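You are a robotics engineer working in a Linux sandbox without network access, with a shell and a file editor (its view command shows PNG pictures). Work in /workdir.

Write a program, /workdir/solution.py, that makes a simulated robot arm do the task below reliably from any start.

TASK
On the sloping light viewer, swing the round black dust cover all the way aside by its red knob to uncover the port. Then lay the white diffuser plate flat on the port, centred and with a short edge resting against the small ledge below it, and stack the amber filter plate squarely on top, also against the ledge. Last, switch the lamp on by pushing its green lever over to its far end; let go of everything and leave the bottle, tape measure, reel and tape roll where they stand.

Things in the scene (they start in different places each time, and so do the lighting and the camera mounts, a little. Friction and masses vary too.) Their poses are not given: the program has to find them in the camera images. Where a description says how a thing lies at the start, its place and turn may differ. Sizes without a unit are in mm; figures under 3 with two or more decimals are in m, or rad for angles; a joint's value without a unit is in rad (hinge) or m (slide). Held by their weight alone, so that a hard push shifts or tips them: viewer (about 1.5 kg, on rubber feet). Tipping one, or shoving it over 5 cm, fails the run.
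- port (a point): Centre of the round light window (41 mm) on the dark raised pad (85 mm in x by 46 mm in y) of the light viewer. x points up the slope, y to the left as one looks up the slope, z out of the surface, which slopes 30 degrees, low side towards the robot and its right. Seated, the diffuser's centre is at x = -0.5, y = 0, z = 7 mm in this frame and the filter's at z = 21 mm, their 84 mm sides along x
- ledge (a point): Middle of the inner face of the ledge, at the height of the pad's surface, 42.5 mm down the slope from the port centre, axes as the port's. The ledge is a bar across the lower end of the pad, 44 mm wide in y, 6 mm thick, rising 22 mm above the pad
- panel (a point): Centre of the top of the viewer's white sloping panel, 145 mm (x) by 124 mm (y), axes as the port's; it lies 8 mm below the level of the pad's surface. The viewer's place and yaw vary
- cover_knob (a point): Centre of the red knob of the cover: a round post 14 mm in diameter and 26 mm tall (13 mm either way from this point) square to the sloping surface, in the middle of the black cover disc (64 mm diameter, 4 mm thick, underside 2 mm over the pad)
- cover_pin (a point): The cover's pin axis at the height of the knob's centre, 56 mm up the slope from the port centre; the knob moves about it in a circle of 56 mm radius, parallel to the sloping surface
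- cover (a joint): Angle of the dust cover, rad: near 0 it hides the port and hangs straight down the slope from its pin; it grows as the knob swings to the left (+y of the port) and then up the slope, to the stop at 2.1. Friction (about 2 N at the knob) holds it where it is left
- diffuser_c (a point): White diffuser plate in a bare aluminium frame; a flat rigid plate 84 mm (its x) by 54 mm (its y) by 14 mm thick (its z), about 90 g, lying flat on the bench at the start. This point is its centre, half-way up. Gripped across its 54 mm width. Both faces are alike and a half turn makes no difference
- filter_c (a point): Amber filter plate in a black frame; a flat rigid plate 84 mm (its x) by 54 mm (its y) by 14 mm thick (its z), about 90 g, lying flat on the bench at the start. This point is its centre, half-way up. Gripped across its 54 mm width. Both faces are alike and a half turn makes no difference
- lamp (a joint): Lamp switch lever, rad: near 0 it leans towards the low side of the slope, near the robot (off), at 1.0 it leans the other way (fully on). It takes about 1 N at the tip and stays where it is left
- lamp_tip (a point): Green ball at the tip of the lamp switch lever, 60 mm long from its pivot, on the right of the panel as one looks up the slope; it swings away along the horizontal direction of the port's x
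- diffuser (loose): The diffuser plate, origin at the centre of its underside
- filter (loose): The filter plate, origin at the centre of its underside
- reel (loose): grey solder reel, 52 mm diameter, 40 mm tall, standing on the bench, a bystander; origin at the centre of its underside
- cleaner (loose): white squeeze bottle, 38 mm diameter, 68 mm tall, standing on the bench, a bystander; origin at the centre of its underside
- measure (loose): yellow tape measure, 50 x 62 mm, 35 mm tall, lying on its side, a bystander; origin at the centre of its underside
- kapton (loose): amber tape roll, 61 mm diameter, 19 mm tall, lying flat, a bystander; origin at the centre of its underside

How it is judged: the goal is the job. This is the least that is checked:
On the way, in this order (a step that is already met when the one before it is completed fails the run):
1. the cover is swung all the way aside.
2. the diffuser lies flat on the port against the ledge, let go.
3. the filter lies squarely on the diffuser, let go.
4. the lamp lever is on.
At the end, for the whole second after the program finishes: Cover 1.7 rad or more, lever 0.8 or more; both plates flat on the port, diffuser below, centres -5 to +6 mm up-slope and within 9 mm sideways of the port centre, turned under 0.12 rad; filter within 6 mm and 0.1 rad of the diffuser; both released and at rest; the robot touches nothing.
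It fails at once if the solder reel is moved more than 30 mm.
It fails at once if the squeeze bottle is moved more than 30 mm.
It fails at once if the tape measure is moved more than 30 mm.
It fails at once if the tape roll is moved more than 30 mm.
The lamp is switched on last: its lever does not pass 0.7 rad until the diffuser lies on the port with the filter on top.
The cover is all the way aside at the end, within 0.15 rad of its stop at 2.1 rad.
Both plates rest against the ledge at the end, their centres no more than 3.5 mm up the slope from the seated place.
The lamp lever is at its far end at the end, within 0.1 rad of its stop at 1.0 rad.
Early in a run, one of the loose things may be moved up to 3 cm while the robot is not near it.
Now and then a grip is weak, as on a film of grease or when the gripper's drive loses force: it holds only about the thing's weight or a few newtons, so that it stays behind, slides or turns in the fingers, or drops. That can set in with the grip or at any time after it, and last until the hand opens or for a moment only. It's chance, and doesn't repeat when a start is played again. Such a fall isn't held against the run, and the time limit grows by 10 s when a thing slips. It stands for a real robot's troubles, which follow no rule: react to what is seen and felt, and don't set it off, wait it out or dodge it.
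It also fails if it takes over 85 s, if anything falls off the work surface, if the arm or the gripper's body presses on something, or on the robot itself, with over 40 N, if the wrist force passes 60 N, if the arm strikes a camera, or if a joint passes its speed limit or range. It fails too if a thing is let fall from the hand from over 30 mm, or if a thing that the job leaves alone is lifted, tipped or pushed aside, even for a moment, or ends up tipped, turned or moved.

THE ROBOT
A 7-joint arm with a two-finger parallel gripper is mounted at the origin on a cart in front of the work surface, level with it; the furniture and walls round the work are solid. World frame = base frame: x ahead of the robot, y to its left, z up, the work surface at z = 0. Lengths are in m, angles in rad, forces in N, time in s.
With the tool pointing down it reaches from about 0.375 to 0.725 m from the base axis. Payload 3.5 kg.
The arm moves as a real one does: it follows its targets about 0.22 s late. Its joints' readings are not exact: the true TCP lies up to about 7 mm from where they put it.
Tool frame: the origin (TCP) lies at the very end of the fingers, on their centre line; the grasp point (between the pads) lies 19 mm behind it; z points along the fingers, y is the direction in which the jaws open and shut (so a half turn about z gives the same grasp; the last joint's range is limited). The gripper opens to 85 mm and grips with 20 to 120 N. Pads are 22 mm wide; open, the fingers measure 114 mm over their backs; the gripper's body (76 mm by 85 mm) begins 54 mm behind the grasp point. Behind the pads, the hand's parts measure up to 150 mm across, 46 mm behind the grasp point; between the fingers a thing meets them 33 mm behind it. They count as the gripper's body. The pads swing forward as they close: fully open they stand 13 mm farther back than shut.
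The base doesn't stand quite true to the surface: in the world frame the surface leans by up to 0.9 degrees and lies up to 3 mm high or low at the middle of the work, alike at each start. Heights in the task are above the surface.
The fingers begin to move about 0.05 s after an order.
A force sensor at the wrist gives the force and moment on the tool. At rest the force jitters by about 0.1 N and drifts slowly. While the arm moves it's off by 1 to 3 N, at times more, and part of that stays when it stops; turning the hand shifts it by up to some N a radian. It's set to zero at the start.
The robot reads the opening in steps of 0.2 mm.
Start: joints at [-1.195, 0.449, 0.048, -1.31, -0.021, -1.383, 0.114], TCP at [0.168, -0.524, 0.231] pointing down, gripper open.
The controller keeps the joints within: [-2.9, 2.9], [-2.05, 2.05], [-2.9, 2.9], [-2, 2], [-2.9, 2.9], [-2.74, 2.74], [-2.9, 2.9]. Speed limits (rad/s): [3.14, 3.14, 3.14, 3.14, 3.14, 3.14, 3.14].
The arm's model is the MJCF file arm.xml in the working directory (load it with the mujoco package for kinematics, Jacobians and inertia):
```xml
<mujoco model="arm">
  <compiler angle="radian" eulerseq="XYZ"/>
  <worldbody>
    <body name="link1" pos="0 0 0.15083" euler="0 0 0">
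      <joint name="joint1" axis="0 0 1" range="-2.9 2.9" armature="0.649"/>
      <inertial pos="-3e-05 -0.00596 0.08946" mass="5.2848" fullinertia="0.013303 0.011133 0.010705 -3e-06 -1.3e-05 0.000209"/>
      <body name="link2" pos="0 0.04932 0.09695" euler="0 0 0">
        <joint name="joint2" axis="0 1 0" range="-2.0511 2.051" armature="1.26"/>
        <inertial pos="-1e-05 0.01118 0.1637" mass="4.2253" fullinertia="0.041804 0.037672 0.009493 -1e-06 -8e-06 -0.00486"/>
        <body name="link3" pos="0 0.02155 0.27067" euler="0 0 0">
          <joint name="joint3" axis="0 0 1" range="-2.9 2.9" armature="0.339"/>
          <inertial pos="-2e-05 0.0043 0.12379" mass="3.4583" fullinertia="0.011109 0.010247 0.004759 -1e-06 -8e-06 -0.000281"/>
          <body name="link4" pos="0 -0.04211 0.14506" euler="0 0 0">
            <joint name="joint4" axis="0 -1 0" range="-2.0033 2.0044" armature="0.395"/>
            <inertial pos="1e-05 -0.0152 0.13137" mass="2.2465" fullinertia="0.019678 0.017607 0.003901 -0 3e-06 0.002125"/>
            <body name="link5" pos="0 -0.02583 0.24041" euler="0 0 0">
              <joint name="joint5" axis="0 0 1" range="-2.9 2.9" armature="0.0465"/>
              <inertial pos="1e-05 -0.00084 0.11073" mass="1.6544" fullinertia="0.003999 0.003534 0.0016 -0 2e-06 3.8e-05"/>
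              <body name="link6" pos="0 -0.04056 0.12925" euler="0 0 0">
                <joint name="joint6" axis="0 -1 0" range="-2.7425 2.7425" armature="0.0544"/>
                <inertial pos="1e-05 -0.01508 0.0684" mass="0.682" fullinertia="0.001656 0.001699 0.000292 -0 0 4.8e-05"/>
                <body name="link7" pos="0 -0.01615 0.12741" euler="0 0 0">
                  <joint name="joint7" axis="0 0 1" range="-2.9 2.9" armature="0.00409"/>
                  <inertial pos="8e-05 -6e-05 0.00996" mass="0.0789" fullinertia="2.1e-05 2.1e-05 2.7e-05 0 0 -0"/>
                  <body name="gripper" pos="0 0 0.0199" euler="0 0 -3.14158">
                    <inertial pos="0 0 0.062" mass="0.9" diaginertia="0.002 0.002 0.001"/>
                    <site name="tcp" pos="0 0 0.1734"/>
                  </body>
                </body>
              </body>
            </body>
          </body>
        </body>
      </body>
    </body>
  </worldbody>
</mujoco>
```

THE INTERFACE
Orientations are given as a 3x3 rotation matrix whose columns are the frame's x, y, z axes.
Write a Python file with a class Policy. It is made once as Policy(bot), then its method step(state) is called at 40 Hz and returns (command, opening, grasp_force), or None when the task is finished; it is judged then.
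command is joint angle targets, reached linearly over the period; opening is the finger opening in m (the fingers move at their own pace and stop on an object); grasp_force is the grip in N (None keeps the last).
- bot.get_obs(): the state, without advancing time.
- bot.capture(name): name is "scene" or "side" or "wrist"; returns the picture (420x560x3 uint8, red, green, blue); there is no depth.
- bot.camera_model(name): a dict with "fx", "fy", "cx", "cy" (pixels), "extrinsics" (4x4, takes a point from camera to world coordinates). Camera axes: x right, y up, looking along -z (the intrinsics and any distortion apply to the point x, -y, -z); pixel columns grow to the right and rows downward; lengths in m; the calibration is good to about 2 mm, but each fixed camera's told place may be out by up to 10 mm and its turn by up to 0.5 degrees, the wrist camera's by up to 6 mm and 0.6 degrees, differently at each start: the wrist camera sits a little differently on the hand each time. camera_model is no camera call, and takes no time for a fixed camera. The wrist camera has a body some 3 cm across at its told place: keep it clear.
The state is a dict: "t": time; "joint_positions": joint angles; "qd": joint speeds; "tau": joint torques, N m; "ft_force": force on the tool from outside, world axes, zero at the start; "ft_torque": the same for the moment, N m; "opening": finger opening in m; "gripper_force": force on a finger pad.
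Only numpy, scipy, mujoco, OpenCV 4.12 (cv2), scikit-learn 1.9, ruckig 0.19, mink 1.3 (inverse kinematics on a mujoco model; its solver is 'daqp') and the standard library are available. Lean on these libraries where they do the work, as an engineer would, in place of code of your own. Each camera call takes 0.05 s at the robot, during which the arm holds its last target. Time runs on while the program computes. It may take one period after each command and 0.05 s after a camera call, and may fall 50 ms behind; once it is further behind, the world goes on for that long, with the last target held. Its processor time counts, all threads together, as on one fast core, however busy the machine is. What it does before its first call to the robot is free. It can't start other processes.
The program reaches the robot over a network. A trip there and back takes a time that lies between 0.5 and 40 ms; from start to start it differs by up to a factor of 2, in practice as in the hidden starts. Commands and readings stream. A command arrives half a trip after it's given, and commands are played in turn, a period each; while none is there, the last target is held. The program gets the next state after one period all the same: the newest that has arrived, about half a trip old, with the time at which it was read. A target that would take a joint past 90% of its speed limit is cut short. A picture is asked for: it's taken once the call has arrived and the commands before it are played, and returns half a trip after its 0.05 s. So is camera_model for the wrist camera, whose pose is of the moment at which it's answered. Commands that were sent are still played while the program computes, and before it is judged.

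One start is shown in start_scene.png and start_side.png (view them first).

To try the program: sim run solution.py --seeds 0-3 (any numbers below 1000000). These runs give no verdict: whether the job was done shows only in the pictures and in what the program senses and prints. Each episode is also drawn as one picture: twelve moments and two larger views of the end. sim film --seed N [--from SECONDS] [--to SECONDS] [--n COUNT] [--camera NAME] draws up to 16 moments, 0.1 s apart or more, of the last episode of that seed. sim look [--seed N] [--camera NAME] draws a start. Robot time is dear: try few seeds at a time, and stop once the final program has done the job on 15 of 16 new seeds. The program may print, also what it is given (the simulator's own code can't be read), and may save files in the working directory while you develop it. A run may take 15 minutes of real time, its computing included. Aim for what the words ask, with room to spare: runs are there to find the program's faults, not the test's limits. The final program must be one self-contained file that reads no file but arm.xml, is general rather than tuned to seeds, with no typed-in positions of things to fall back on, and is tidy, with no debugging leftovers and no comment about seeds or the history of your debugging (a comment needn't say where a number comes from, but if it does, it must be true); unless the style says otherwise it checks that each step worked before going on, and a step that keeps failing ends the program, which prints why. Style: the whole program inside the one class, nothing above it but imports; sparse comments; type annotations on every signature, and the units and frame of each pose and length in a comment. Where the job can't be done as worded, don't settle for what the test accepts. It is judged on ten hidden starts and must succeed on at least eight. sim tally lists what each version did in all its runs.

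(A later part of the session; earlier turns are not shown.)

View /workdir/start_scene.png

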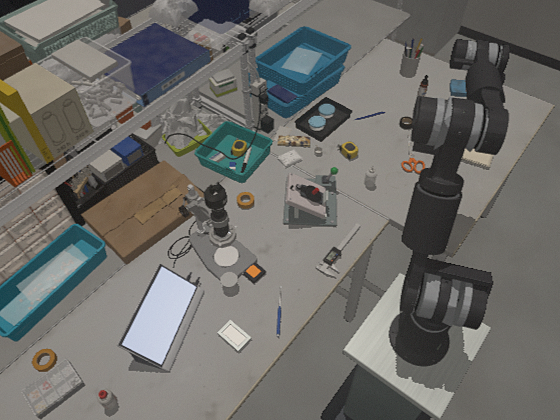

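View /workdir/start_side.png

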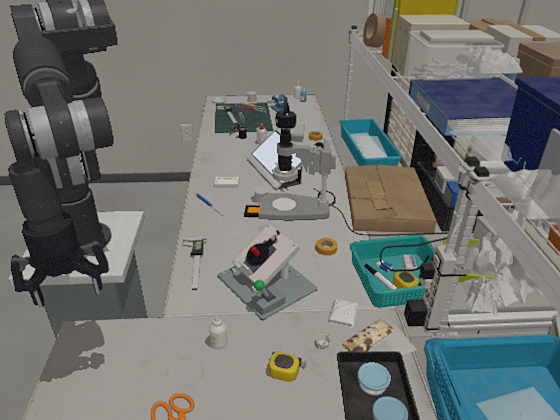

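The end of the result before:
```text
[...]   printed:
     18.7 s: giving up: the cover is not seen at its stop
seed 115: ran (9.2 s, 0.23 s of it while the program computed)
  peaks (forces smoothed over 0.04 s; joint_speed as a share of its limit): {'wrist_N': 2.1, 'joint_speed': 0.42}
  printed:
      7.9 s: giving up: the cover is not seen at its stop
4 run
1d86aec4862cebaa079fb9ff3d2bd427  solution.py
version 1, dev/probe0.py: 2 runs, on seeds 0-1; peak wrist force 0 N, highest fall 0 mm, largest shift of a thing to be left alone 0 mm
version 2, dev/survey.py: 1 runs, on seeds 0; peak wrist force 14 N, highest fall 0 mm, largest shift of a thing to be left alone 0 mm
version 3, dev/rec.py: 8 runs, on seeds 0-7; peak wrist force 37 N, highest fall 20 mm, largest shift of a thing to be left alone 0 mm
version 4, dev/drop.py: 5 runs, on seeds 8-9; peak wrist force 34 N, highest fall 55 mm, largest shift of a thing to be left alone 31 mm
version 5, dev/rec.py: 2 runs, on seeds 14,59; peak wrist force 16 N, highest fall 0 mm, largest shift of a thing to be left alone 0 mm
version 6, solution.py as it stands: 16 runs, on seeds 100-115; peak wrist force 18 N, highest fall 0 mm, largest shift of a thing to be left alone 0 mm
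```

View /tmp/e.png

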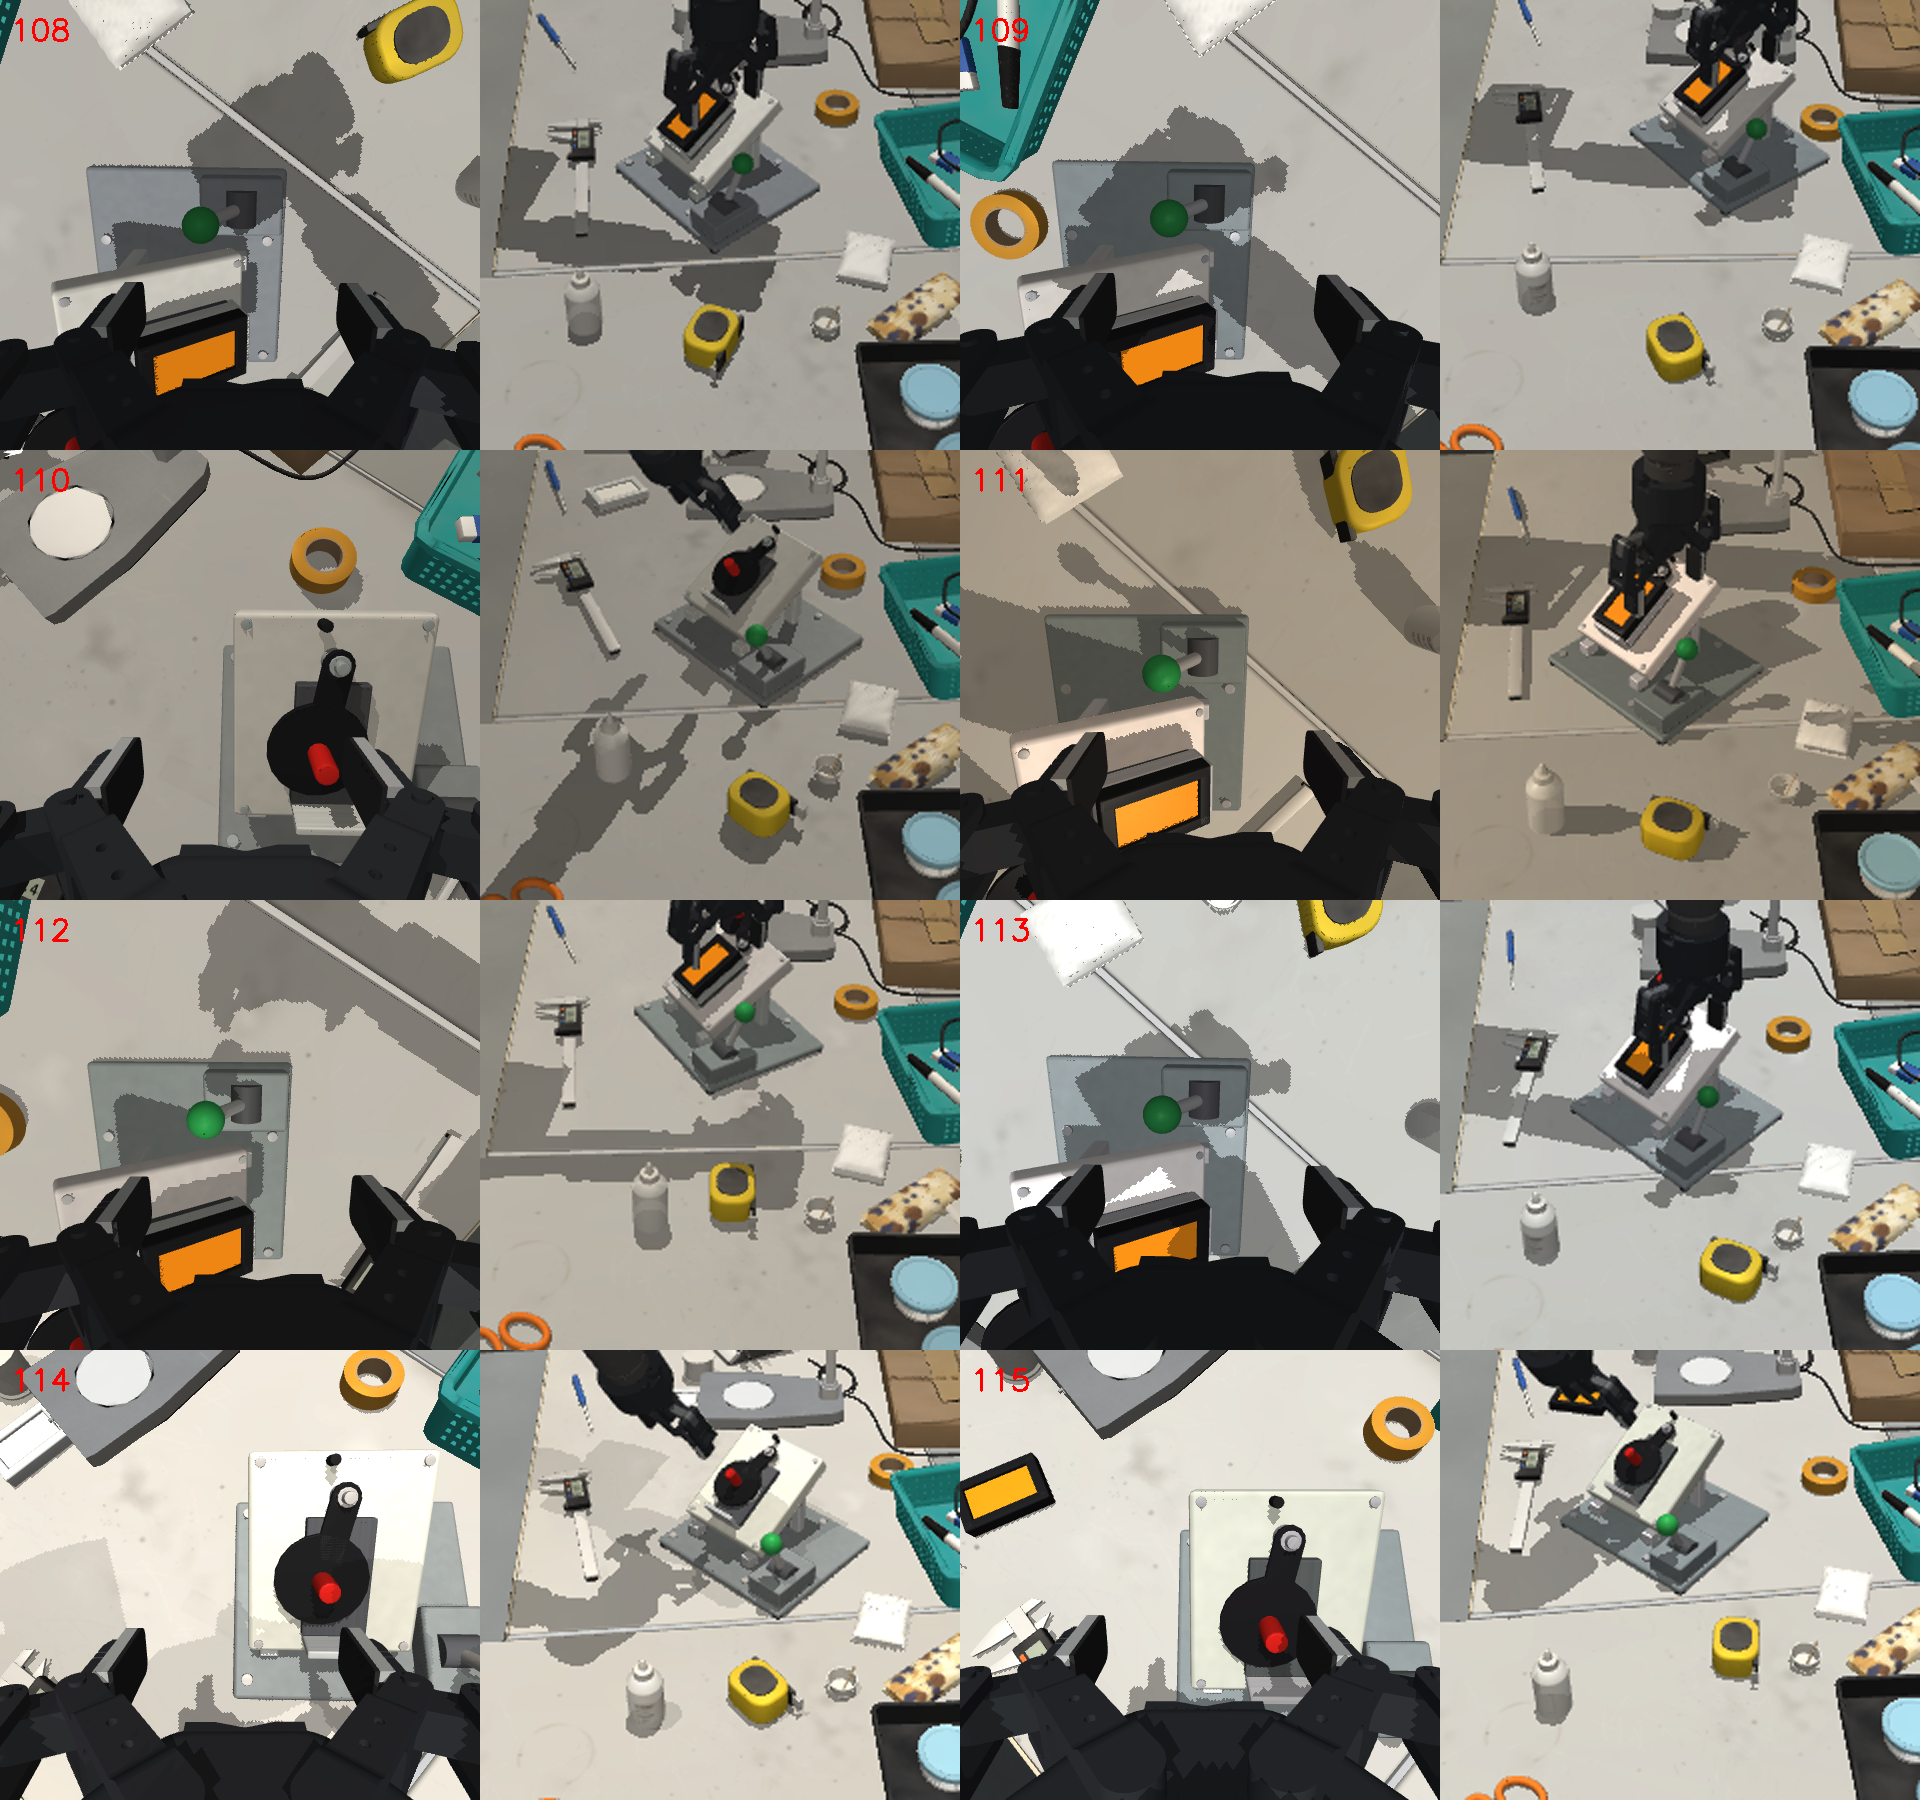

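```bash
cd /workdir && cat -n solution.py
```

```bash
cd /workdir && ls dev data | head -150; cat dev/rec.py dev/show.py dev/off.py dev/ed.py dev/ends.py; sim tally
```

```text
     1	from collections import deque
     2	from collections.abc import Callable, Generator, Iterator, Sequence
     3	from typing import Any, NamedTuple
     4	
     5	import cv2
     6	import mink
     7	import mujoco
     8	import numpy as np
     9	import ruckig
    10	from scipy.interpolate import BSpline, CubicSpline
    11	from scipy.optimize import least_squares
    12	
    13	
    14	class Policy:
    15	    """Uncovers the viewer's port, stacks both plates on it and switches the lamp on.
    16	
    17	    Units are m, rad, N and s. A pose is a 4x4 matrix, in the world frame unless said otherwise.
    18	    The port and tool frames are the task's; a plate's frame is at the centre of its top face.
    19	    The job is a generator that yields once per control period.
    20	    """
    21	
    22	    class Failure(Exception):
    23	        """A step cannot be done; the program ends."""
    24	
    25	    class Slip(Exception):
    26	        """The plate has left the fingers."""
    27	
    28	    class Shot(NamedTuple):
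    29	        rgb: np.ndarray
    30	        free: np.ndarray  # 1 where the hand does not hide the scene
    31	        lens: np.ndarray  # 3x3, camera frame to homogeneous pixels
    32	        eye: np.ndarray  # camera pose, world, m
    33	        tool: np.ndarray  # tool pose, world, m
    34	
    35	    Steps = Generator[None, None, Any]
    36	
    37	    PERIOD = 0.025  # s
    38	    TRIES = 4
    39	    SLOPE = np.pi / 6  # rad
    40	    PLATE = np.array([0.084, 0.054, 0.014])  # size, plate frame, m
    41	    PANE = np.array([0.0636, 0.0336])  # size, plate frame, m
    42	    SEAT_X = -0.0005  # seated plate's centre, port frame, m
    43	    KNOB_HEIGHT, BALL_HEIGHT = 0.096, 0.089  # centres above the bench, m
    44	    KNOB_RADIUS, BALL_RADIUS = 0.007, 0.013  # m
    45	    COVER_ARM, LEVER_ARM = 0.056, 0.060  # m
    46	    COVER_STOP, LEVER_STOP = 2.1, 1.0  # rad
    47	    LEVER_PIVOT = (-0.047, -0.100, -0.045)  # port frame turned level, m
    48	    REACH = (0.33, 0.74)  # from the base axis, m
    49	    CLEAR_HEIGHT = 0.19  # TCP height that clears the viewer, world, m
    50	    JAWS_WIDE, JAWS_PLATE = 0.085, 0.067  # openings, m
    51	    BITE = 0.0105  # fingertips below a gripped plate's top face, m
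    52	    GRIP = 40.0  # N
    53	    JOINT_SPEEDS = np.array([1.4, 1.4, 1.4, 1.4, 1.6, 1.6, 2.1])  # rad/s
    54	    FLIP = np.diag([1.0, -1.0, -1.0, 1.0])  # points the tool down a frame's z axis
    55	    HALF_TURN = np.diag([-1.0, -1.0, 1.0, 1.0])
    56	
    57	    def __init__(self, bot: Any) -> None:
    58	        model = mujoco.MjModel.from_xml_path("arm.xml")
    59	        self.arm = mink.Configuration(model)
    60	        self.aim = mink.FrameTask("tcp", "site", position_cost=1.0, orientation_cost=0.3)
    61	        self.limits = [mink.ConfigurationLimit(model, min_distance_from_limits=0.04)]
    62	        self.bot = bot
    63	        self.cameras = {name: bot.camera_model(name) for name in ("scene", "side", "wrist")}
    64	        self.state = bot.get_obs()
    65	        self.q = np.array(self.state["joint_positions"])
    66	        self.mount = np.linalg.inv(self._fk(self.q)) @ self.cameras["wrist"]["extrinsics"]  # tool frame, m
    67	        self.port = np.eye(4)  # world, m; set once the viewer is seen
    68	        self.forces = deque(maxlen=6)  # world axes, N
    69	        self.opening = self.JAWS_WIDE
    70	        self.holding = False
    71	        self.job = self._job()
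    72	
    73	    def step(self, state: dict[str, Any]) -> tuple[np.ndarray, float, float] | None:
    74	        self.state = state
    75	        self.forces.append(state["ft_force"])
    76	        try:
    77	            next(self.job)
    78	        except StopIteration:
    79	            return None
    80	        except self.Failure as failure:
    81	            self._say(f"giving up: {failure}")
    82	            return None
    83	        return self.q, self.opening, self.GRIP
    84	
    85	    def _say(self, text: str) -> None:
    86	        print(f"{self.state['t']:5.1f} s: {text}")
    87	
    88	    # ---- the job ----
    89	
    90	    def _job(self) -> Steps:
    91	        yield from self._find_viewer()
    92	        yield from self._open_cover()
    93	        seat = self._shift(self.SEAT_X, 0, self.PLATE[2])  # plate pose, port frame, m
    94	        diffuser = yield from self._install("diffuser", seat)
    95	        seat = self._shift(self.SEAT_X, diffuser[1, 3], 2 * self.PLATE[2]) @ self._turn(z=self._yaw(diffuser) / 2)
    96	        yield from self._install("filter", seat)
    97	        yield from self._switch_on()
    98	
    99	    def _find_viewer(self) -> Steps:
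   100	        calibrated = self._calibrate(self._shoot("wrist"))
   101	        guess = self._guess_port(self._shoot("scene"))
   102	        if guess is None:
   103	            guess = self._guess_port(self._shoot("side"))
   104	        if guess is None:
   105	            raise self.Failure("the fixed cameras do not show the knob and the lever")
   106	        self.port = guess
   107	        for attempt in range(self.TRIES):
   108	            yield from self._travel(self._port_view(attempt))
   109	            shot = yield from self._look()
   110	            if not calibrated:
   111	                calibrated = self._calibrate(shot)
   112	                shot = self._shoot("wrist")
   113	            port, support = self._refine_port(shot)
   114	            if calibrated and support > 0.6:
   115	                self.port = port
   116	                return
   117	        raise self.Failure("the wrist camera cannot make out the " + ("viewer" if calibrated else "fingers"))
   118	
   119	    def _port_view(self, attempt: int = 0) -> np.ndarray:
   120	        """Tool pose (world, m) for looking at the port; each new attempt stands a little aside."""
   121	        return self.port @ self._shift(0.010, 0.012 * attempt * (-1) ** attempt, 0.065) @ self.FLIP
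   122	
   123	    def _open_cover(self) -> Steps:
   124	        for attempt in range(self.TRIES + 1):
   125	            shot = yield from self._look()
   126	            angle = self._cover_angle(shot)
   127	            port, support = (None, 0.0) if angle is None else self._fit_port(shot, self.port, angle)
   128	            if support > 0.6:
   129	                self.port = port
   130	                angle = self._cover_angle(shot) or angle
   131	                if angle > self.COVER_STOP - 0.07:
   132	                    self._say(f"cover aside at {angle:.2f} rad")
   133	                    return
   134	                if attempt < self.TRIES:
   135	                    yield from self._swing(self._knob, angle, self.COVER_STOP, self.COVER_ARM, self.KNOB_RADIUS, 0.0)
   136	            self.opening = self.JAWS_WIDE
   137	            yield from self._travel(self._port_view(attempt))
   138	        raise self.Failure("the cover is not seen at its stop")
   139	
   140	    def _switch_on(self) -> Steps:
   141	        view = self._ball(self.LEVER_STOP / 2) @ self._shift(-0.01, 0, 0.06) @ self.FLIP  # tool pose, world, m
   142	        for attempt in range(self.TRIES + 1):
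   143	            self.opening = self.JAWS_WIDE
   144	            yield from self._travel(self._shift(0, 0, 0.01 * attempt) @ view)
   145	            angle = self._lever_angle((yield from self._look()))
   146	            if angle is not None and angle > self.LEVER_STOP - 0.06:
   147	                self._say(f"lamp on, lever at {angle:.2f} rad")
   148	                return
   149	            if angle is not None and attempt < self.TRIES:
   150	                yield from self._swing(self._ball, angle, self.LEVER_STOP, self.LEVER_ARM, self.BALL_RADIUS, 1.0)
   151	        raise self.Failure("the lever is not seen at its far end")
   152	
   153	    def _swing(self, handle: Callable[[float], np.ndarray], start: float, stop: float, arm: float,
   154	               radius: float, roll: float) -> Steps:
   155	        """Takes a round handle loosely between the pads and pushes it until its stop is felt.
   156	
   157	        handle gives its world pose (m) at an angle, y the way to push; arm and radius are in m.
   158	        roll is 1 if it rolls up the pad: the pad then rises with it, lest friction lock it.
   159	        """
   160	        play = 0.007  # either side of the handle, m
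   161	
   162	        def hand(angle: float, lead: float = play) -> np.ndarray:
   163	            depth = 0.005 + roll * radius * (stop - angle)  # of the fingertips below the handle's centre, m
   164	            return handle(angle) @ self._shift(0, lead, -depth) @ self.FLIP
   165	
   166	        self.opening = 2 * (radius + play)
   167	        yield from self._travel(handle(start) @ self._shift(0, 0, 0.022) @ self.FLIP, hand(start))
   168	        yield from self._settle()
   169	        if not (yield from self._probe(hand(start, 0.0), 0.04, 8.0)):
   170	            near = max(start, stop - 0.002 / arm)  # the last 2 mm go by feel
   171	            yield from self._move(hand(start), 0.03)
   172	            knots = [self.q]
   173	            for angle in np.linspace(start, near, 10)[1:]:
   174	                knots.append(self._ik(hand(angle), knots[-1]))
   175	            jammed = self._guard(8.0)
   176	            duration = (near - start) * arm / 0.05
   177	            if (yield from self._follow(knots, duration, 0.35, jammed)) or (yield from self._settle(jammed)):
   178	                yield from self._halt()
   179	            else:
   180	                yield from self._probe(hand(stop + 0.003 / arm), 0.004, 1.5)
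   181	            yield from self._move(self._here() @ self._shift(0, play, 0), 0.05)
   182	        yield from self._move(self._here() @ self._shift(0, 0, -0.035), 0.15)
   183	
   184	    def _install(self, name: str, seat: np.ndarray) -> Steps:
   185	        """Lays a plate on its seat (port frame, m) and returns its pose as seen there, port frame."""
   186	        plate, last = None, None
   187	        for _ in range(self.TRIES + 1):
   188	            if plate is None:
   189	                plate = yield from self._find_plate(name, last)
   190	            if self._seated(plate, seat) is None:
   191	                try:
   192	                    plate = yield from self._transfer(name, plate, seat)
   193	                except self.Slip:
   194	                    self._say(f"the {name} slipped out of the fingers")
   195	                    self.holding, plate = False, None
   196	                    yield from self._settle()
   197	                    self.opening = self.JAWS_WIDE
   198	                    yield from self._move(self._here() @ self._shift(0, 0, -0.02), 0.1)
   199	                last = self._here()
   200	            seen = None if plate is None else self._seated(plate, seat)
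   201	            if seen is not None:
   202	                self._say(f"{name} seated at {np.round(1000 * seen[:3, 3], 1)} mm, turned {self._yaw(seen):.3f} rad")
   203	                return seen
   204	        raise self.Failure(f"the {name} could not be seated")
   205	
   206	    def _seated(self, plate: np.ndarray, seat: np.ndarray) -> np.ndarray | None:
   207	        """The plate's pose (world, m) in the port frame if it lies on the seat (port frame), else None."""
   208	        seen = np.linalg.inv(self.port) @ plate
   209	        if seen[0, 0] < 0:
   210	            seen = seen @ self.HALF_TURN
   211	        error = np.linalg.inv(seat) @ seen
   212	        placed = np.all(np.abs(error[:3, 3]) < [0.0025, 0.0035, 0.005])
   213	        return seen if placed and abs(self._yaw(error)) < 0.05 and error[2, 2] > np.cos(0.08) else None
   214	
   215	    def _transfer(self, name: str, plate: np.ndarray, seat: np.ndarray) -> Steps:
   216	        """One try at moving a plate (world pose, m) to its seat (port frame, m); returns where it is seen after."""
   217	        if not ((yield from self._straddle(plate)) and (yield from self._close())):
   218	            self._say(f"no grip on the {name}")
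   219	        else:
   220	            grasp = self._here()
   221	            x, _, z = self._apply(np.linalg.inv(grasp), plate[:3, 3])
   222	            pitch = np.arcsin(grasp[:3, 0] @ plate[:3, 2])  # the pads square the plate in all else
   223	            taken = self._shift(x, 0, z) @ self.FLIP @ self._turn(y=pitch)  # plate pose, tool frame, m
   224	            yield from self._move(grasp @ self._shift(0, 0, -0.020), 0.08)
   225	            held = yield from self._check_hold(name, taken, 0.004, 0.1)
   226	            if held is not None and self.state["gripper_force"] > 0.7 * self.GRIP:
   227	                yield from self._carry(seat, held)
   228	                held = yield from self._check_hold(name, held, 0.008, 0.25)
   229	                if held is not None:
   230	                    yield from self._lay(seat, held)
   231	                    yield from self._release()
   232	                    return (yield from self._inspect(name, self.port @ seat, 0.0002))
   233	                yield from self._move(self._here() @ self._shift(0, 0, -0.03), 0.15)
   234	                yield from self._travel(grasp @ self._shift(0, 0, -0.045), grasp)
   235	            self._say(f"the {name} is not held firmly; putting it back")
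   236	            yield from self._settle()
   237	            yield from self._probe(grasp, 0.015, 6.0)
   238	        yield from self._release()
   239	        return (yield from self._inspect(name, plate, 0.001))
   240	
   241	    def _grasp(self, plate: np.ndarray) -> np.ndarray | None:
   242	        """Tool pose (world, m) that grips a plate (world pose, m); None if it is out of reach.
   243	
   244	        Unless the hand is already there, it prefers the camera up the slope, or else towards the base and
   245	        clear of what stands behind. Close to the base the hand leans outwards a little.
   246	        """
   247	        tool = plate @ self._shift(0, 0, -self.BITE - self._setback(self.PLATE[1])) @ self.FLIP
   248	        here, point = self._here(), tool[:3, 3]
   249	        if np.linalg.norm(here[:3, 3] - point) < 0.08:
   250	            camera_side = here[:3, 0]
   251	        elif plate[:3, 2] @ self.port[:3, 2] > np.cos(0.75 * self.SLOPE):
   252	            camera_side = self.port[:3, 0]
   253	        else:
   254	            camera_side = -point
   255	        axis = np.cross([0, 0, 1], point) / np.hypot(*point[:2])
   256	        for upright in sorted((tool, tool @ self.HALF_TURN), key=lambda pose: -pose[:3, 0] @ camera_side):
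   257	            for lean in (0.0, 0.05, 0.1):
   258	                pose = self._shift(*point) @ self._turn(*(lean * axis)) @ self._shift(*-point) @ upright
   259	                if self._solve(pose) is not None:
   260	                    return pose
   261	        return None
   262	
   263	    def _straddle(self, plate: np.ndarray) -> Steps:
< truncated lines 264-660 >
...return float(np.arcsin(y / self.LEVER_ARM - np.sin(self.LEVER_STOP / 2)) + self.LEVER_STOP / 2)
   661	        return None
   662	
   663	    @staticmethod
   664	    def _edge(start: Sequence[float], end: Sequence[float], sign: int) -> np.ndarray:
   665	        """Rows of point (m, part's frame), tangent and sign along a straight edge.
   666	
   667	        Seen from the camera the part lies to the left; it is darker (-1), lighter (1) or either (0).
   668	        """
   669	        span = np.subtract(end, start)
   670	        count = max(int(np.linalg.norm(span) / 0.002), 5)
   671	        points = start + np.outer((np.arange(count) + 0.5) / count, span)
   672	        return np.c_[points, np.tile(np.append(span / np.linalg.norm(span), sign), (count, 1))]
   673	
   674	    def _outline(self, size: Sequence[float], top: float, bottom: float, eye: np.ndarray, sign: int) -> np.ndarray:
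   675	        """Edges of the silhouette of a box about the z axis, seen from eye (all m, box's frame)."""
   676	        corners = np.array([[1, -1], [1, 1], [-1, 1], [-1, -1]]) * np.asarray(size[:2]) / 2
   677	        edges = []
   678	        for a, b in zip(corners, np.roll(corners, -1, axis=0)):
   679	            middle = (a + b) / 2
   680	            z = bottom if (eye[:2] - middle) @ middle > 0 else top
   681	            edges.append(self._edge([*(a + 0.05 * (b - a)), z], [*(b + 0.05 * (a - b)), z], sign))
   682	        return np.vstack(edges)
   683	
   684	    def _fit(self, shot: Shot, guess: np.ndarray, edges: np.ndarray, doubt: Sequence[float],
   685	             reach: int) -> tuple[np.ndarray, float]:
   686	        """Fits a part's edges to the picture, starting within reach pixels of the guessed world pose (m).
   687	
   688	        doubt weighs shifts (m) and turns (rad) in the part's frame. Returns the world pose and the
   689	        support: the share of the edges found there, lengthwise and crosswise ones counting alike.
   690	        """
   691	        grey = cv2.GaussianBlur(shot.rgb.astype(np.float32).mean(axis=2), (0, 0), 0.6)
   692	        points, tangents, signs = edges[:, :3], edges[:, 3:6], edges[:, 6:]
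   693	
   694	        def moved(x: np.ndarray) -> np.ndarray:
   695	            step = x * doubt
   696	            return guess @ self._shift(*step[:3]) @ self._turn(*step[3:])
   697	
   698	        def evidence(inside: np.ndarray, outside: np.ndarray) -> np.ndarray:
   699	            """Contrast of the right sign, levelling off at 1; dark parts are expected to show much of it."""
   700	            ratio = (inside - outside) / (np.minimum(inside, outside) + 10)
   701	            ratio = np.maximum(np.where(signs == 0, np.abs(ratio), signs * ratio), 0)
   702	            return ratio / (ratio + np.where(signs < 0, 0.3, 0.08))
   703	
   704	        def smeared(spots: np.ndarray) -> np.ndarray:
   705	            return np.mean([self._sample(grey, spots + k * along[:, None]) for k in (-2, 0, 2)], axis=0)
   706	
   707	        def misses(x: np.ndarray) -> np.ndarray:
   708	            """Pixel gaps along the normals, under a Cauchy loss, and the prior."""
   709	            gaps = ((self._project(shot, self._apply(moved(x), points)) - targets) * out)[rows].sum(axis=1)
   710	            scale = span / 3
   711	            return np.concatenate([np.sign(gaps) * scale * np.sqrt(np.log1p((gaps / scale) ** 2)), x])
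   712	
   713	        x = np.zeros(6)
   714	        for stage, span in enumerate((4.0, 3.0, 2.0, 1.5)):  # pixels
   715	            pixels = self._project(shot, self._apply(moved(x), points))
   716	            along = self._project(shot, self._apply(moved(x), points + 1e-4 * tangents)) - pixels
   717	            along /= np.linalg.norm(along, axis=1, keepdims=True)
   718	            out = along[:, ::-1] * [-1, 1]
   719	            visible = self._sample(shot.free, pixels) > 0
   720	            if stage == 0:
   721	                shifts = np.mgrid[-reach:reach + 1, -reach:reach + 1].reshape(2, -1).T
   722	                spots = pixels[:, None] + shifts
   723	                votes = evidence(*(self._sample(grey, spots + k * out[:, None]) for k in (-1.5, 1.5)))
   724	                pixels += shifts[(votes * self._sample(shot.free, spots))[visible].sum(axis=0).argmax()]
   725	            steps = np.arange(-span - 1, span + 1.1, 0.25)
   726	            profile = smeared(pixels[:, None] + steps[:, None] * out[:, None])
   727	            steps, slope = steps[4:-4], np.abs(profile[:, 2:-6] - profile[:, 6:-2])
   728	            strength = evidence(profile[:, :-8], profile[:, 8:])
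   729	            strength[:, [0, -1]] = 0
   730	            strength[:, 1:-1] *= slope[:, 1:-1] >= np.maximum(slope[:, :-2], slope[:, 2:])
   731	            best = (strength * np.exp(-(steps / span) ** 2)).argmax(axis=1)
   732	            targets = pixels + steps[best, None] * out
   733	            rows = visible & (strength[np.arange(len(best)), best] > 0.2)
   734	            if rows.sum() < 12:
   735	                return guess, 0.0
   736	            fit = least_squares(misses, x, max_nfev=10)
   737	            x = fit.x
   738	        rows[rows] = np.abs(fit.fun[:-6]) < 0.63  # a gap of one pixel
   739	        lengthwise = np.abs(tangents[:, 0]) > 0.7
   740	        shares = [rows[way].sum() / max(visible[way].sum(), 0.6 * way.sum()) for way in (lengthwise, ~lengthwise)]
   741	        return moved(x), float(np.sqrt(np.prod(shares)))
   742	
   743	    def _calibrate(self, shot: Shot) -> bool:
   744	        """Corrects the wrist camera's mount by the outline of the wide open fingers; True if they were found."""
   745	        x, y, z = 0.0100, 0.0426, -0.013  # corner of a pad's tip, tool frame, m
   746	        chain = np.array([[x, y + 0.0065, z], [x, y, z], [-x, y, z], [-0.011, y, z - 0.022]])
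   747	        edges = np.vstack([self._edge(a, b, -1) for corners in (chain, chain[::-1] * [1, -1, 1])
   748	                           for a, b in zip(corners, corners[1:])])
   749	        # The mount turns about the camera, so the fit is made in the camera's frame.
   750	        to_camera = np.linalg.inv(self.mount)
   751	        edges[:, :3] = self._apply(to_camera, edges[:, :3])
   752	        edges[:, 3:6] = edges[:, 3:6] @ to_camera[:3, :3].T
   753	        shot = shot._replace(free=np.ones_like(shot.free))
   754	        doubt = [0.005, 0.005, 0.005, 1e-4, 1e-4, 0.01]
   755	        seen, support = max((self._fit(shot, shot.eye @ self._shift(0, 0, depth), edges, doubt, 22)
   756	                             for depth in (-0.003, 0.0, 0.003, 0.006)), key=lambda fit: fit[1])
   757	        if support > 0.75:
   758	            self.mount = self.mount @ np.linalg.inv(seen) @ shot.eye
   759	        return support > 0.75
   760	
   761	    def _guess_port(self, shot: Shot) -> np.ndarray | None:
   762	        """Rough world pose (m) of the port from the knob and the lever's ball, both as at the start."""
   763	        spacing, bearing = 0.121, -2.11  # knob to ball, port frame turned level, m and rad
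   764	        pairs = [(abs(np.linalg.norm(ball - knob) - spacing), knob, ball)
   765	                 for knob in self._blobs(shot, "red", self._shift(0, 0, self.KNOB_HEIGHT))
   766	                 for ball in self._blobs(shot, "green", self._shift(0, 0, self.BALL_HEIGHT))
   767	                 if self.REACH[0] < np.linalg.norm(knob) < self.REACH[1]]
   768	        miss, knob, ball = min(pairs, key=lambda pair: pair[0], default=(np.inf, None, None))
   769	        if miss > 0.02:
   770	            return None
   771	        yaw = np.arctan2(*(ball - knob)[::-1]) - bearing
   772	        slope = self._shift(*knob, self.KNOB_HEIGHT) @ self._turn(z=yaw) @ self._turn(y=-self.SLOPE)
   773	        return slope @ self._shift(0, -0.004, -0.019)
   774	
   775	    def _refine_port(self, shot: Shot) -> tuple[np.ndarray, float]:
   776	        """World pose (m) of the port, and its support, from a close picture and the rough pose."""
   777	        ajar = 0.07  # the cover's angle until it is measured, rad
   778	        offsets = self._blobs(shot, "red", self._shift(*self._knob(ajar)[:3, 3]))
   779	        centred = self._shift(*min(offsets, key=np.linalg.norm, default=(0, 0)), 0) @ self.port
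   780	        fits = [self._fit_port(shot, centred @ self._turn(z=yaw), ajar) for yaw in (0.0, -0.06, 0.06)]
   781	        return self._fit_port(shot, max(fits, key=lambda fit: fit[1])[0], ajar)
   782	
   783	    def _fit_port(self, shot: Shot, guess: np.ndarray, cover: float) -> tuple[np.ndarray, float]:
   784	        """World pose (m) of the port, and its support, from what the cover (rad) leaves of the pad and panel."""
   785	        eye = self._apply(np.linalg.inv(guess), shot.eye[:3, 3])
   786	        pad = self._outline((0.0846, 0.0455), 0.0, -0.008, eye, -1)
   787	        pad[pad[:, 0] < -0.042, 2] = 0.0 if eye[0] > -0.0425 else 0.022  # the ledge's foot or top
   788	        centre = np.array([0.0125, 0.0, 0.0])  # of the panel, port frame, m
   789	        panel = self._outline((0.1426, 0.1216), -0.009, -0.009, eye - centre, 0)[::2]  # less its rounded edges
   790	        panel[:, :3] += centre
   791	        edges = np.vstack([pad, panel[panel[:, 0] > -0.05]])
   792	        # Where each line of sight crosses the cover's plane, in the cover's frame.
   793	        crossing = edges[:, :3] + (eye - edges[:, :3]) * (0.004 - edges[:, 2:3]) / (eye[2] - edges[:, 2:3])
   794	        x, y, _ = self._apply(np.linalg.inv(self._knob(cover)) @ self.port, crossing).T
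   795	        hidden = (np.hypot(x, y) < 0.037) | (np.hypot(x - x.clip(0, self.COVER_ARM), y) < 0.014)
   796	        return self._fit(shot, guess, edges[~hidden], [0.005, 0.005, 0.004, 0.001, 0.001, 0.03], 12)
   797	
   798	    def _fit_plate(self, shot: Shot, name: str, guess: np.ndarray, depth: float,
   799	                   reach: int) -> tuple[np.ndarray, float]:
   800	        """World pose (m) of a plate within reach pixels of the guessed one, and its support.
   801	
   802	        depth (m) is the doubt along its normal. It keeps the guessed tilt unless another fits clearly better.
   803	        """
   804	        def fit(start: np.ndarray, tilt: float, reach: int) -> tuple[np.ndarray, float]:
   805	            eye = self._apply(np.linalg.inv(start), shot.eye[:3, 3])
   806	            edges = [self._outline(self.PANE, -0.0025, -0.001, eye, 1),  # recessed, so its near edge is the frame's
   807	                     self._outline(self.PLATE - 0.001, -0.0005, -0.0135, eye, -1 if name == "filter" else 0)]
   808	            if name == "diffuser":
   809	                top = self._outline(self.PLATE - 0.001, -0.0005, -0.0005, eye, 0)
   810	                edges.append(top[edges[1][:, 2] < -0.01])
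   811	            return self._fit(shot, start, np.vstack(edges), [0.005, 0.005, depth, tilt, tilt, 0.05], reach)
   812	
   813	        def best(*fits: tuple[np.ndarray, float]) -> tuple[np.ndarray, float]:
   814	            return max(fits, key=lambda result: result[1])
   815	
   816	        flat = fit(guess, 0.0005, reach)
   817	        if 0.3 < flat[1] < 0.95:  # the parallel edges at the ends are easily mistaken for one another
   818	            flat = best(flat, fit(flat[0], 0.0005, reach),
   819	                        *(fit(flat[0] @ self._shift(x, 0, 0), 0.0005, 1) for x in (-0.01, -0.0025, 0.0025, 0.01)))
   820	        if flat[1] > 0.8:
   821	            return flat
   822	        tilted = best(*(fit(guess @ self._turn(y=pitch), 0.05, reach) for pitch in (-0.2, 0.0, 0.2)))
   823	        return tilted if tilted[1] > flat[1] + 0.1 else flat
   824	
   825	    def _search(self, shot: Shot, name: str, plane: np.ndarray, radius: float, cell: float) -> list[np.ndarray]:
   826	        """World poses (m), best first, of a plate whose top face lies in the plane (world pose).
   827	
   828	        It is sought within radius (m) of the plane's origin, on a grid of this cell size (m).
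   829	        """
   830	        r, g, b = cv2.split(shot.rgb.astype(np.float32) + 10)
   831	        layers = cv2.merge([np.log(r + g + b), np.clip((r - b) / (r + b) / 0.4, 0, 1), shot.free.astype(np.float32)])
   832	        half = int((radius + 0.05) / cell)
   833	        grid = np.array([[cell, 0, -half * cell], [0, cell, -half * cell], [0, 0, 1]])
   834	        offsets = np.arange(-int(0.05 / cell), int(0.05 / cell) + 1) * cell
   835	        inside = np.hypot(*np.mgrid[-half:half + 1, -half:half + 1]) * cell < radius
   836	        run = int(0.005 / cell) * 2 + 1
   837	
   838	        def kernel(size: float, filled: bool) -> np.ndarray:
   839	            beyond = (np.abs(offsets) - size / 2) / cell
   840	            weights = np.clip(-beyond if filled else 1.5 - np.abs(beyond), 0, 1)
   841	            return (weights / weights.sum()).astype(np.float32)
   842	
   843	        found = []
   844	        for yaw in np.linspace(-np.pi / 2, np.pi / 2, 30, endpoint=False):
   845	            frame = plane @ self._turn(z=yaw)
   846	            light, amber, free = cv2.split(cv2.warpPerspective(
   847	                layers, np.linalg.inv(self._homography(shot, frame) @ grid), inside.shape))
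   848	            slopes = cv2.Sobel(light, -1, 1, 0, scale=0.25), cv2.Sobel(light, -1, 0, 1, scale=0.25)
   849	            score = np.zeros_like(light)
   850	            for axis, box in enumerate(((1, run), (run, 1))):
   851	                straight = np.maximum(np.abs(cv2.blur(slopes[axis], box)) - np.abs(cv2.blur(slopes[1 - axis], box)), 0)
   852	                straight *= free / (straight + 0.04)
   853	                for size in (self.PLATE, self.PANE):
   854	                    sides = cv2.sepFilter2D(straight, -1, kernel(size[0], axis == 1), kernel(size[1], axis == 0))
   855	                    score += np.sqrt(np.maximum(sides, 0)) / 4
   856	            pane = [kernel(size - 0.008, True) for size in self.PANE]
   857	            clutter = cv2.magnitude(*slopes)
   858	            score -= 0.6 * cv2.sepFilter2D(clutter / (clutter + 0.1), -1, *pane)
   859	            amber = cv2.sepFilter2D(amber, -1, *pane)
   860	            score *= inside * np.clip(2 * amber if name == "filter" else 2 - 2.5 * amber, 0, 1)
   861	            for _ in range(4):
   862	                _, peak, _, (i, j) = cv2.minMaxLoc(score)
   863	                found.append((peak, frame @ self._shift((i - half) * cell, (j - half) * cell, 0)))
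   864	                cv2.circle(score, (i, j), int(radius / 8 / cell), 0, -1)
   865	        distinct = []
   866	        for peak, pose in sorted(found, key=lambda item: -item[0]):
   867	            apart = all(np.linalg.norm(pose[:3, 3] - other[:3, 3]) > radius / 8 for other in distinct)
   868	            if apart and peak > 0.3 and self.REACH[0] < np.hypot(*pose[:2, 3]) < self.REACH[1]:
   869	                distinct.append(pose)
   870	        return distinct
```

```text
data:
p0_1799219628510.pkl
p0_1799219629278.pkl
r_2212025.pkl
r_2214784.pkl
r_2214863.pkl
r_2215166.pkl
r_2220054.pkl
r_2220078.pkl
r_2220133.pkl
r_2220293.pkl
r_2223735.pkl
r_2231873.pkl
r_2234732.pkl
r_2236876.pkl
r_2237557.pkl
s_00.png
s_010.png
s_011.png
s_012.png
s_013.png
s_014.png
s_015.png
s_04.png
s_05.png
s_06.png
s_07.png
s_08.png
s_09.png
s_50.png
s_51.png
s_52.png
s_53.png
s_54.png
s_55.png
s_56.png
s_57.png
s_58.png
s_59.png
s_60.png
s_61.png
s_62.png
s_63.png
s_64.png
s_65.png
s_66.png
s_67.png
s_68.png
s_69.png
s_70.png
s_71.png
s_72.png
s_73.png
s_74.png
s_75.png
s_76.png
s_77.png
s_78.png
s_79.png
sv_1799219877.pkl
w_20.png
w_21.png
w_22.png
w_23.png
w_24.png
w_25.png
w_26.png
w_27.png
w_28.png
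w_29.png
w_30.png
w_31.png
w_32.png
w_33.png
w_34.png
w_35.png
w_36.png
w_37.png
w_38.png
w_39.png
w_40.png
w_41.png
w_42.png
w_43.png
w_44.png
w_45.png
w_46.png
w_47.png
w_48.png
w_49.png

dev:
ba.py
core.py
drop.py
ed.py
ends.py
ev.py
mock.py
off.py
plan.txt
probe0.py
rec.py
sheet.py
show.py
survey.py
top.py
import sys,os;sys.path[:0]=['/workdir']
import pickle,time,numpy as np
import solution
np.set_printoptions(precision=2,suppress=True,linewidth=170)
class Policy(solution.Policy):
    def __init__(s,bot):
        s.shots=[];s.log=[];s.fits=[];super().__init__(bot);s.M0=s.mount.copy()
    def _shoot(s,n):
        r=super()._shoot(n);s.shots.append(dict(shot=r,name=n,t=s.state['t'],port=s.port.copy(),opening=s.state['opening']));return r
    def _fit(s,shot,guess,edges,doubt,reach):
        r=super()._fit(shot,guess,edges,doubt,reach);f=sys._getframe(1);names=[]
        while f and len(names)<4:names.append(f.f_code.co_name);f=f.f_back
        s.fits.append(dict(i=len(s.shots)-1,guess=guess,edges=edges,doubt=doubt,reach=reach,T=r[0],sup=r[1],by=[n for n in names if n[0]=='_']));return r
    def _probe(s,goal,speed,force):
        t=s.state['t'];a=s._here()[:3,3];r=yield from super()._probe(goal,speed,force)
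        print(f"   probe t={t:.1f}-{s.state['t']:.1f} v={speed} hit={r} went {1e3*np.linalg.norm(s._here()[:3,3]-a):.1f} of {1e3*np.linalg.norm(goal[:3,3]-a):.1f}");return r
    def _check_hold(s,n,e,a,b):
        r=yield from super()._check_hold(n,e,a,b)
        print(f"   hold t={s.state['t']:.1f}",None if r is None else (r[:3,3]*1e3,float(round(r[0,2],3))),'sup',round(max(f['sup'] for f in s.fits if f['i']==len(s.shots)-1),2),'F',round(s.state['gripper_force'],1),round(s.state['opening'],4));return r
    def step(s,st):
        try:r=super().step(st)
        except Exception:
            import traceback;print(traceback.format_exc());r=None
        s.log.append((st,s.q.copy(),s.opening))
        if r is None or (st["t"]>84.3 and not hasattr(s,"done")):
            s.done=1
            f='data/r_%d.pkl'%(time.time()*10%1e7);print('  ',f,'mount',(s.mount-s.M0)[:3,3]*1e3,'port',s.port[:3,3]*1e3,round(s._yaw(s.port),2),'supports',[round(max([f['sup'] for f in s.fits if f['i']==i],default=0),2) for i in range(len(s.shots))])
            for d in s.shots:d['shot']=tuple(d['shot'])
            pickle.dump(dict(shots=s.shots,log=s.log,fits=s.fits,mount=s.mount,cams=s.cameras),open(f,'wb'))
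        return r
import sys;sys.path[:0]=['/workdir/dev']
from off import *
P=Off();d=pickle.load(open(sys.argv[1],'rb'));ims=[]
for i,s in enumerate(d['shots']):
    if s['name']!='wrist' or (len(sys.argv)>2 and str(i) not in sys.argv[2:]):continue
    sh=P.Shot(*s['shot']);F=[f for f in d['fits'] if f['i']==i]
    if F:
        f=max(F,key=lambda f:f['sup']);P.last=(sh,f['T'],f['edges'],f['guess']);ims.append(P.draw(1.5,260,f"{i} t{s['t']:.1f} {f['by'][-1]} {f['sup']:.2f}"));print(i,xyz(f['T']),round(f['sup'],2))
    else: ims.append(cv2.resize(sh.rgb[60:320,150:410,::-1],None,fx=1.5,fy=1.5))
sheet(ims,5)
import sys;sys.path[:0]=['/workdir','/workdir/dev']
import pickle,glob,time,cv2,numpy as np,mink,mujoco
from solution import Policy
np.set_printoptions(precision=4,suppress=True,linewidth=170)
class Bot:
    def capture(s,n):return s.im
    def get_obs(s):return s.st
class Off(Policy):
    def __init__(s):
        s.bot=Bot();s.arm=mink.Configuration(mujoco.MjModel.from_xml_path('/workdir/arm.xml'));s.cameras={};m=s.arm.model;s.aim=mink.FrameTask('tcp','site',1.,.3);s.limits=[mink.ConfigurationLimit(m,min_distance_from_limits=.04)];s.port=np.eye(4)
    def load(s,d):
        s.bot.im=d['im'];s.bot.st=d['st'];s.cameras[d['name']]=d['cam'];return s._shoot(d['name'])
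    def _fit(s,shot,guess,edges,doubt,reach):
        r=super()._fit(shot,guess,edges,doubt,reach);s.last=(shot,r[0],edges,guess);return r
    def draw(s,k=3,w=260,txt=''):
        shot,T,e,g=s.last;uv=s._project(shot,s._apply(T,e[:,:3]));c=uv.mean(0).astype(int);o=np.clip(c-w//2,0,[560-w,420-w])
        im=cv2.resize(shot.rgb[o[1]:o[1]+w,o[0]:o[0]+w,::-1],None,fx=k,fy=k,interpolation=cv2.INTER_CUBIC)
        for p in (uv-o+.5)*k-.5: cv2.circle(im,tuple((p*16).astype(int)),16,(255,0,255),-1,shift=4)
        cv2.putText(im,txt,(5,18),0,.6,(0,0,255),2)
        return im
def sheet(ims,n=4,f='/tmp/m.png'):
    ims=list(ims)
    while len(ims)%n:ims.append(0*ims[0])
    cv2.imwrite(f,np.vstack([np.hstack(ims[i:i+n]) for i in range(0,len(ims),n)]))
def xyz(T):
    from scipy.spatial.transform import Rotation as R
    return np.r_[T[:3,3]*1e3,R.from_matrix(T[:3,:3]).as_euler('ZYX')].round(3)
class Ed:
    def __init__(s,f='/workdir/solution.py'):s.f=f;s.s=open(f).read()
    def rep(s,a,b):
        assert a in s.s,a
        s.s=s.s.replace(a,b)
    def between(s,a,b,new):
        i=s.s.index(a);j=s.s.index(b,i);s.s=s.s[:i]+new+s.s[j:]
    def save(s):open(s.f,'w').write(s.s)
import sys,glob,cv2,numpy as np
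ims=[]
for s in sys.argv[1:]:
    f=sorted(glob.glob(f'pics/film_*_{s}.png'),key=lambda f:int(f.split('_')[1]))[-1];im=cv2.imread(f)[675:]
    t=np.hstack([im[:,60:540],cv2.resize(im[190:415,780:1020],None,fx=2,fy=2,interpolation=cv2.INTER_CUBIC)]);cv2.putText(t,s,(10,40),0,1,(0,0,255),2);ims.append(t)
cv2.imwrite('/tmp/e.png',np.vstack([np.hstack(ims[i:i+2]) for i in range(0,len(ims),2)]))
version 1, dev/probe0.py: 2 runs, on seeds 0-1; peak wrist force 0 N, highest fall 0 mm, largest shift of a thing to be left alone 0 mm
version 2, dev/survey.py: 1 runs, on seeds 0; peak wrist force 14 N, highest fall 0 mm, largest shift of a thing to be left alone 0 mm
version 3, dev/rec.py: 8 runs, on seeds 0-7; peak wrist force 37 N, highest fall 20 mm, largest shift of a thing to be left alone 0 mm
version 4, dev/drop.py: 5 runs, on seeds 8-9; peak wrist force 34 N, highest fall 55 mm, largest shift of a thing to be left alone 31 mm
version 5, dev/rec.py: 2 runs, on seeds 14,59; peak wrist force 16 N, highest fall 0 mm, largest shift of a thing to be left alone 0 mm
version 6, solution.py as it stands: 16 runs, on seeds 100-115; peak wrist force 18 N, highest fall 0 mm, largest shift of a thing to be left alone 0 mm
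```

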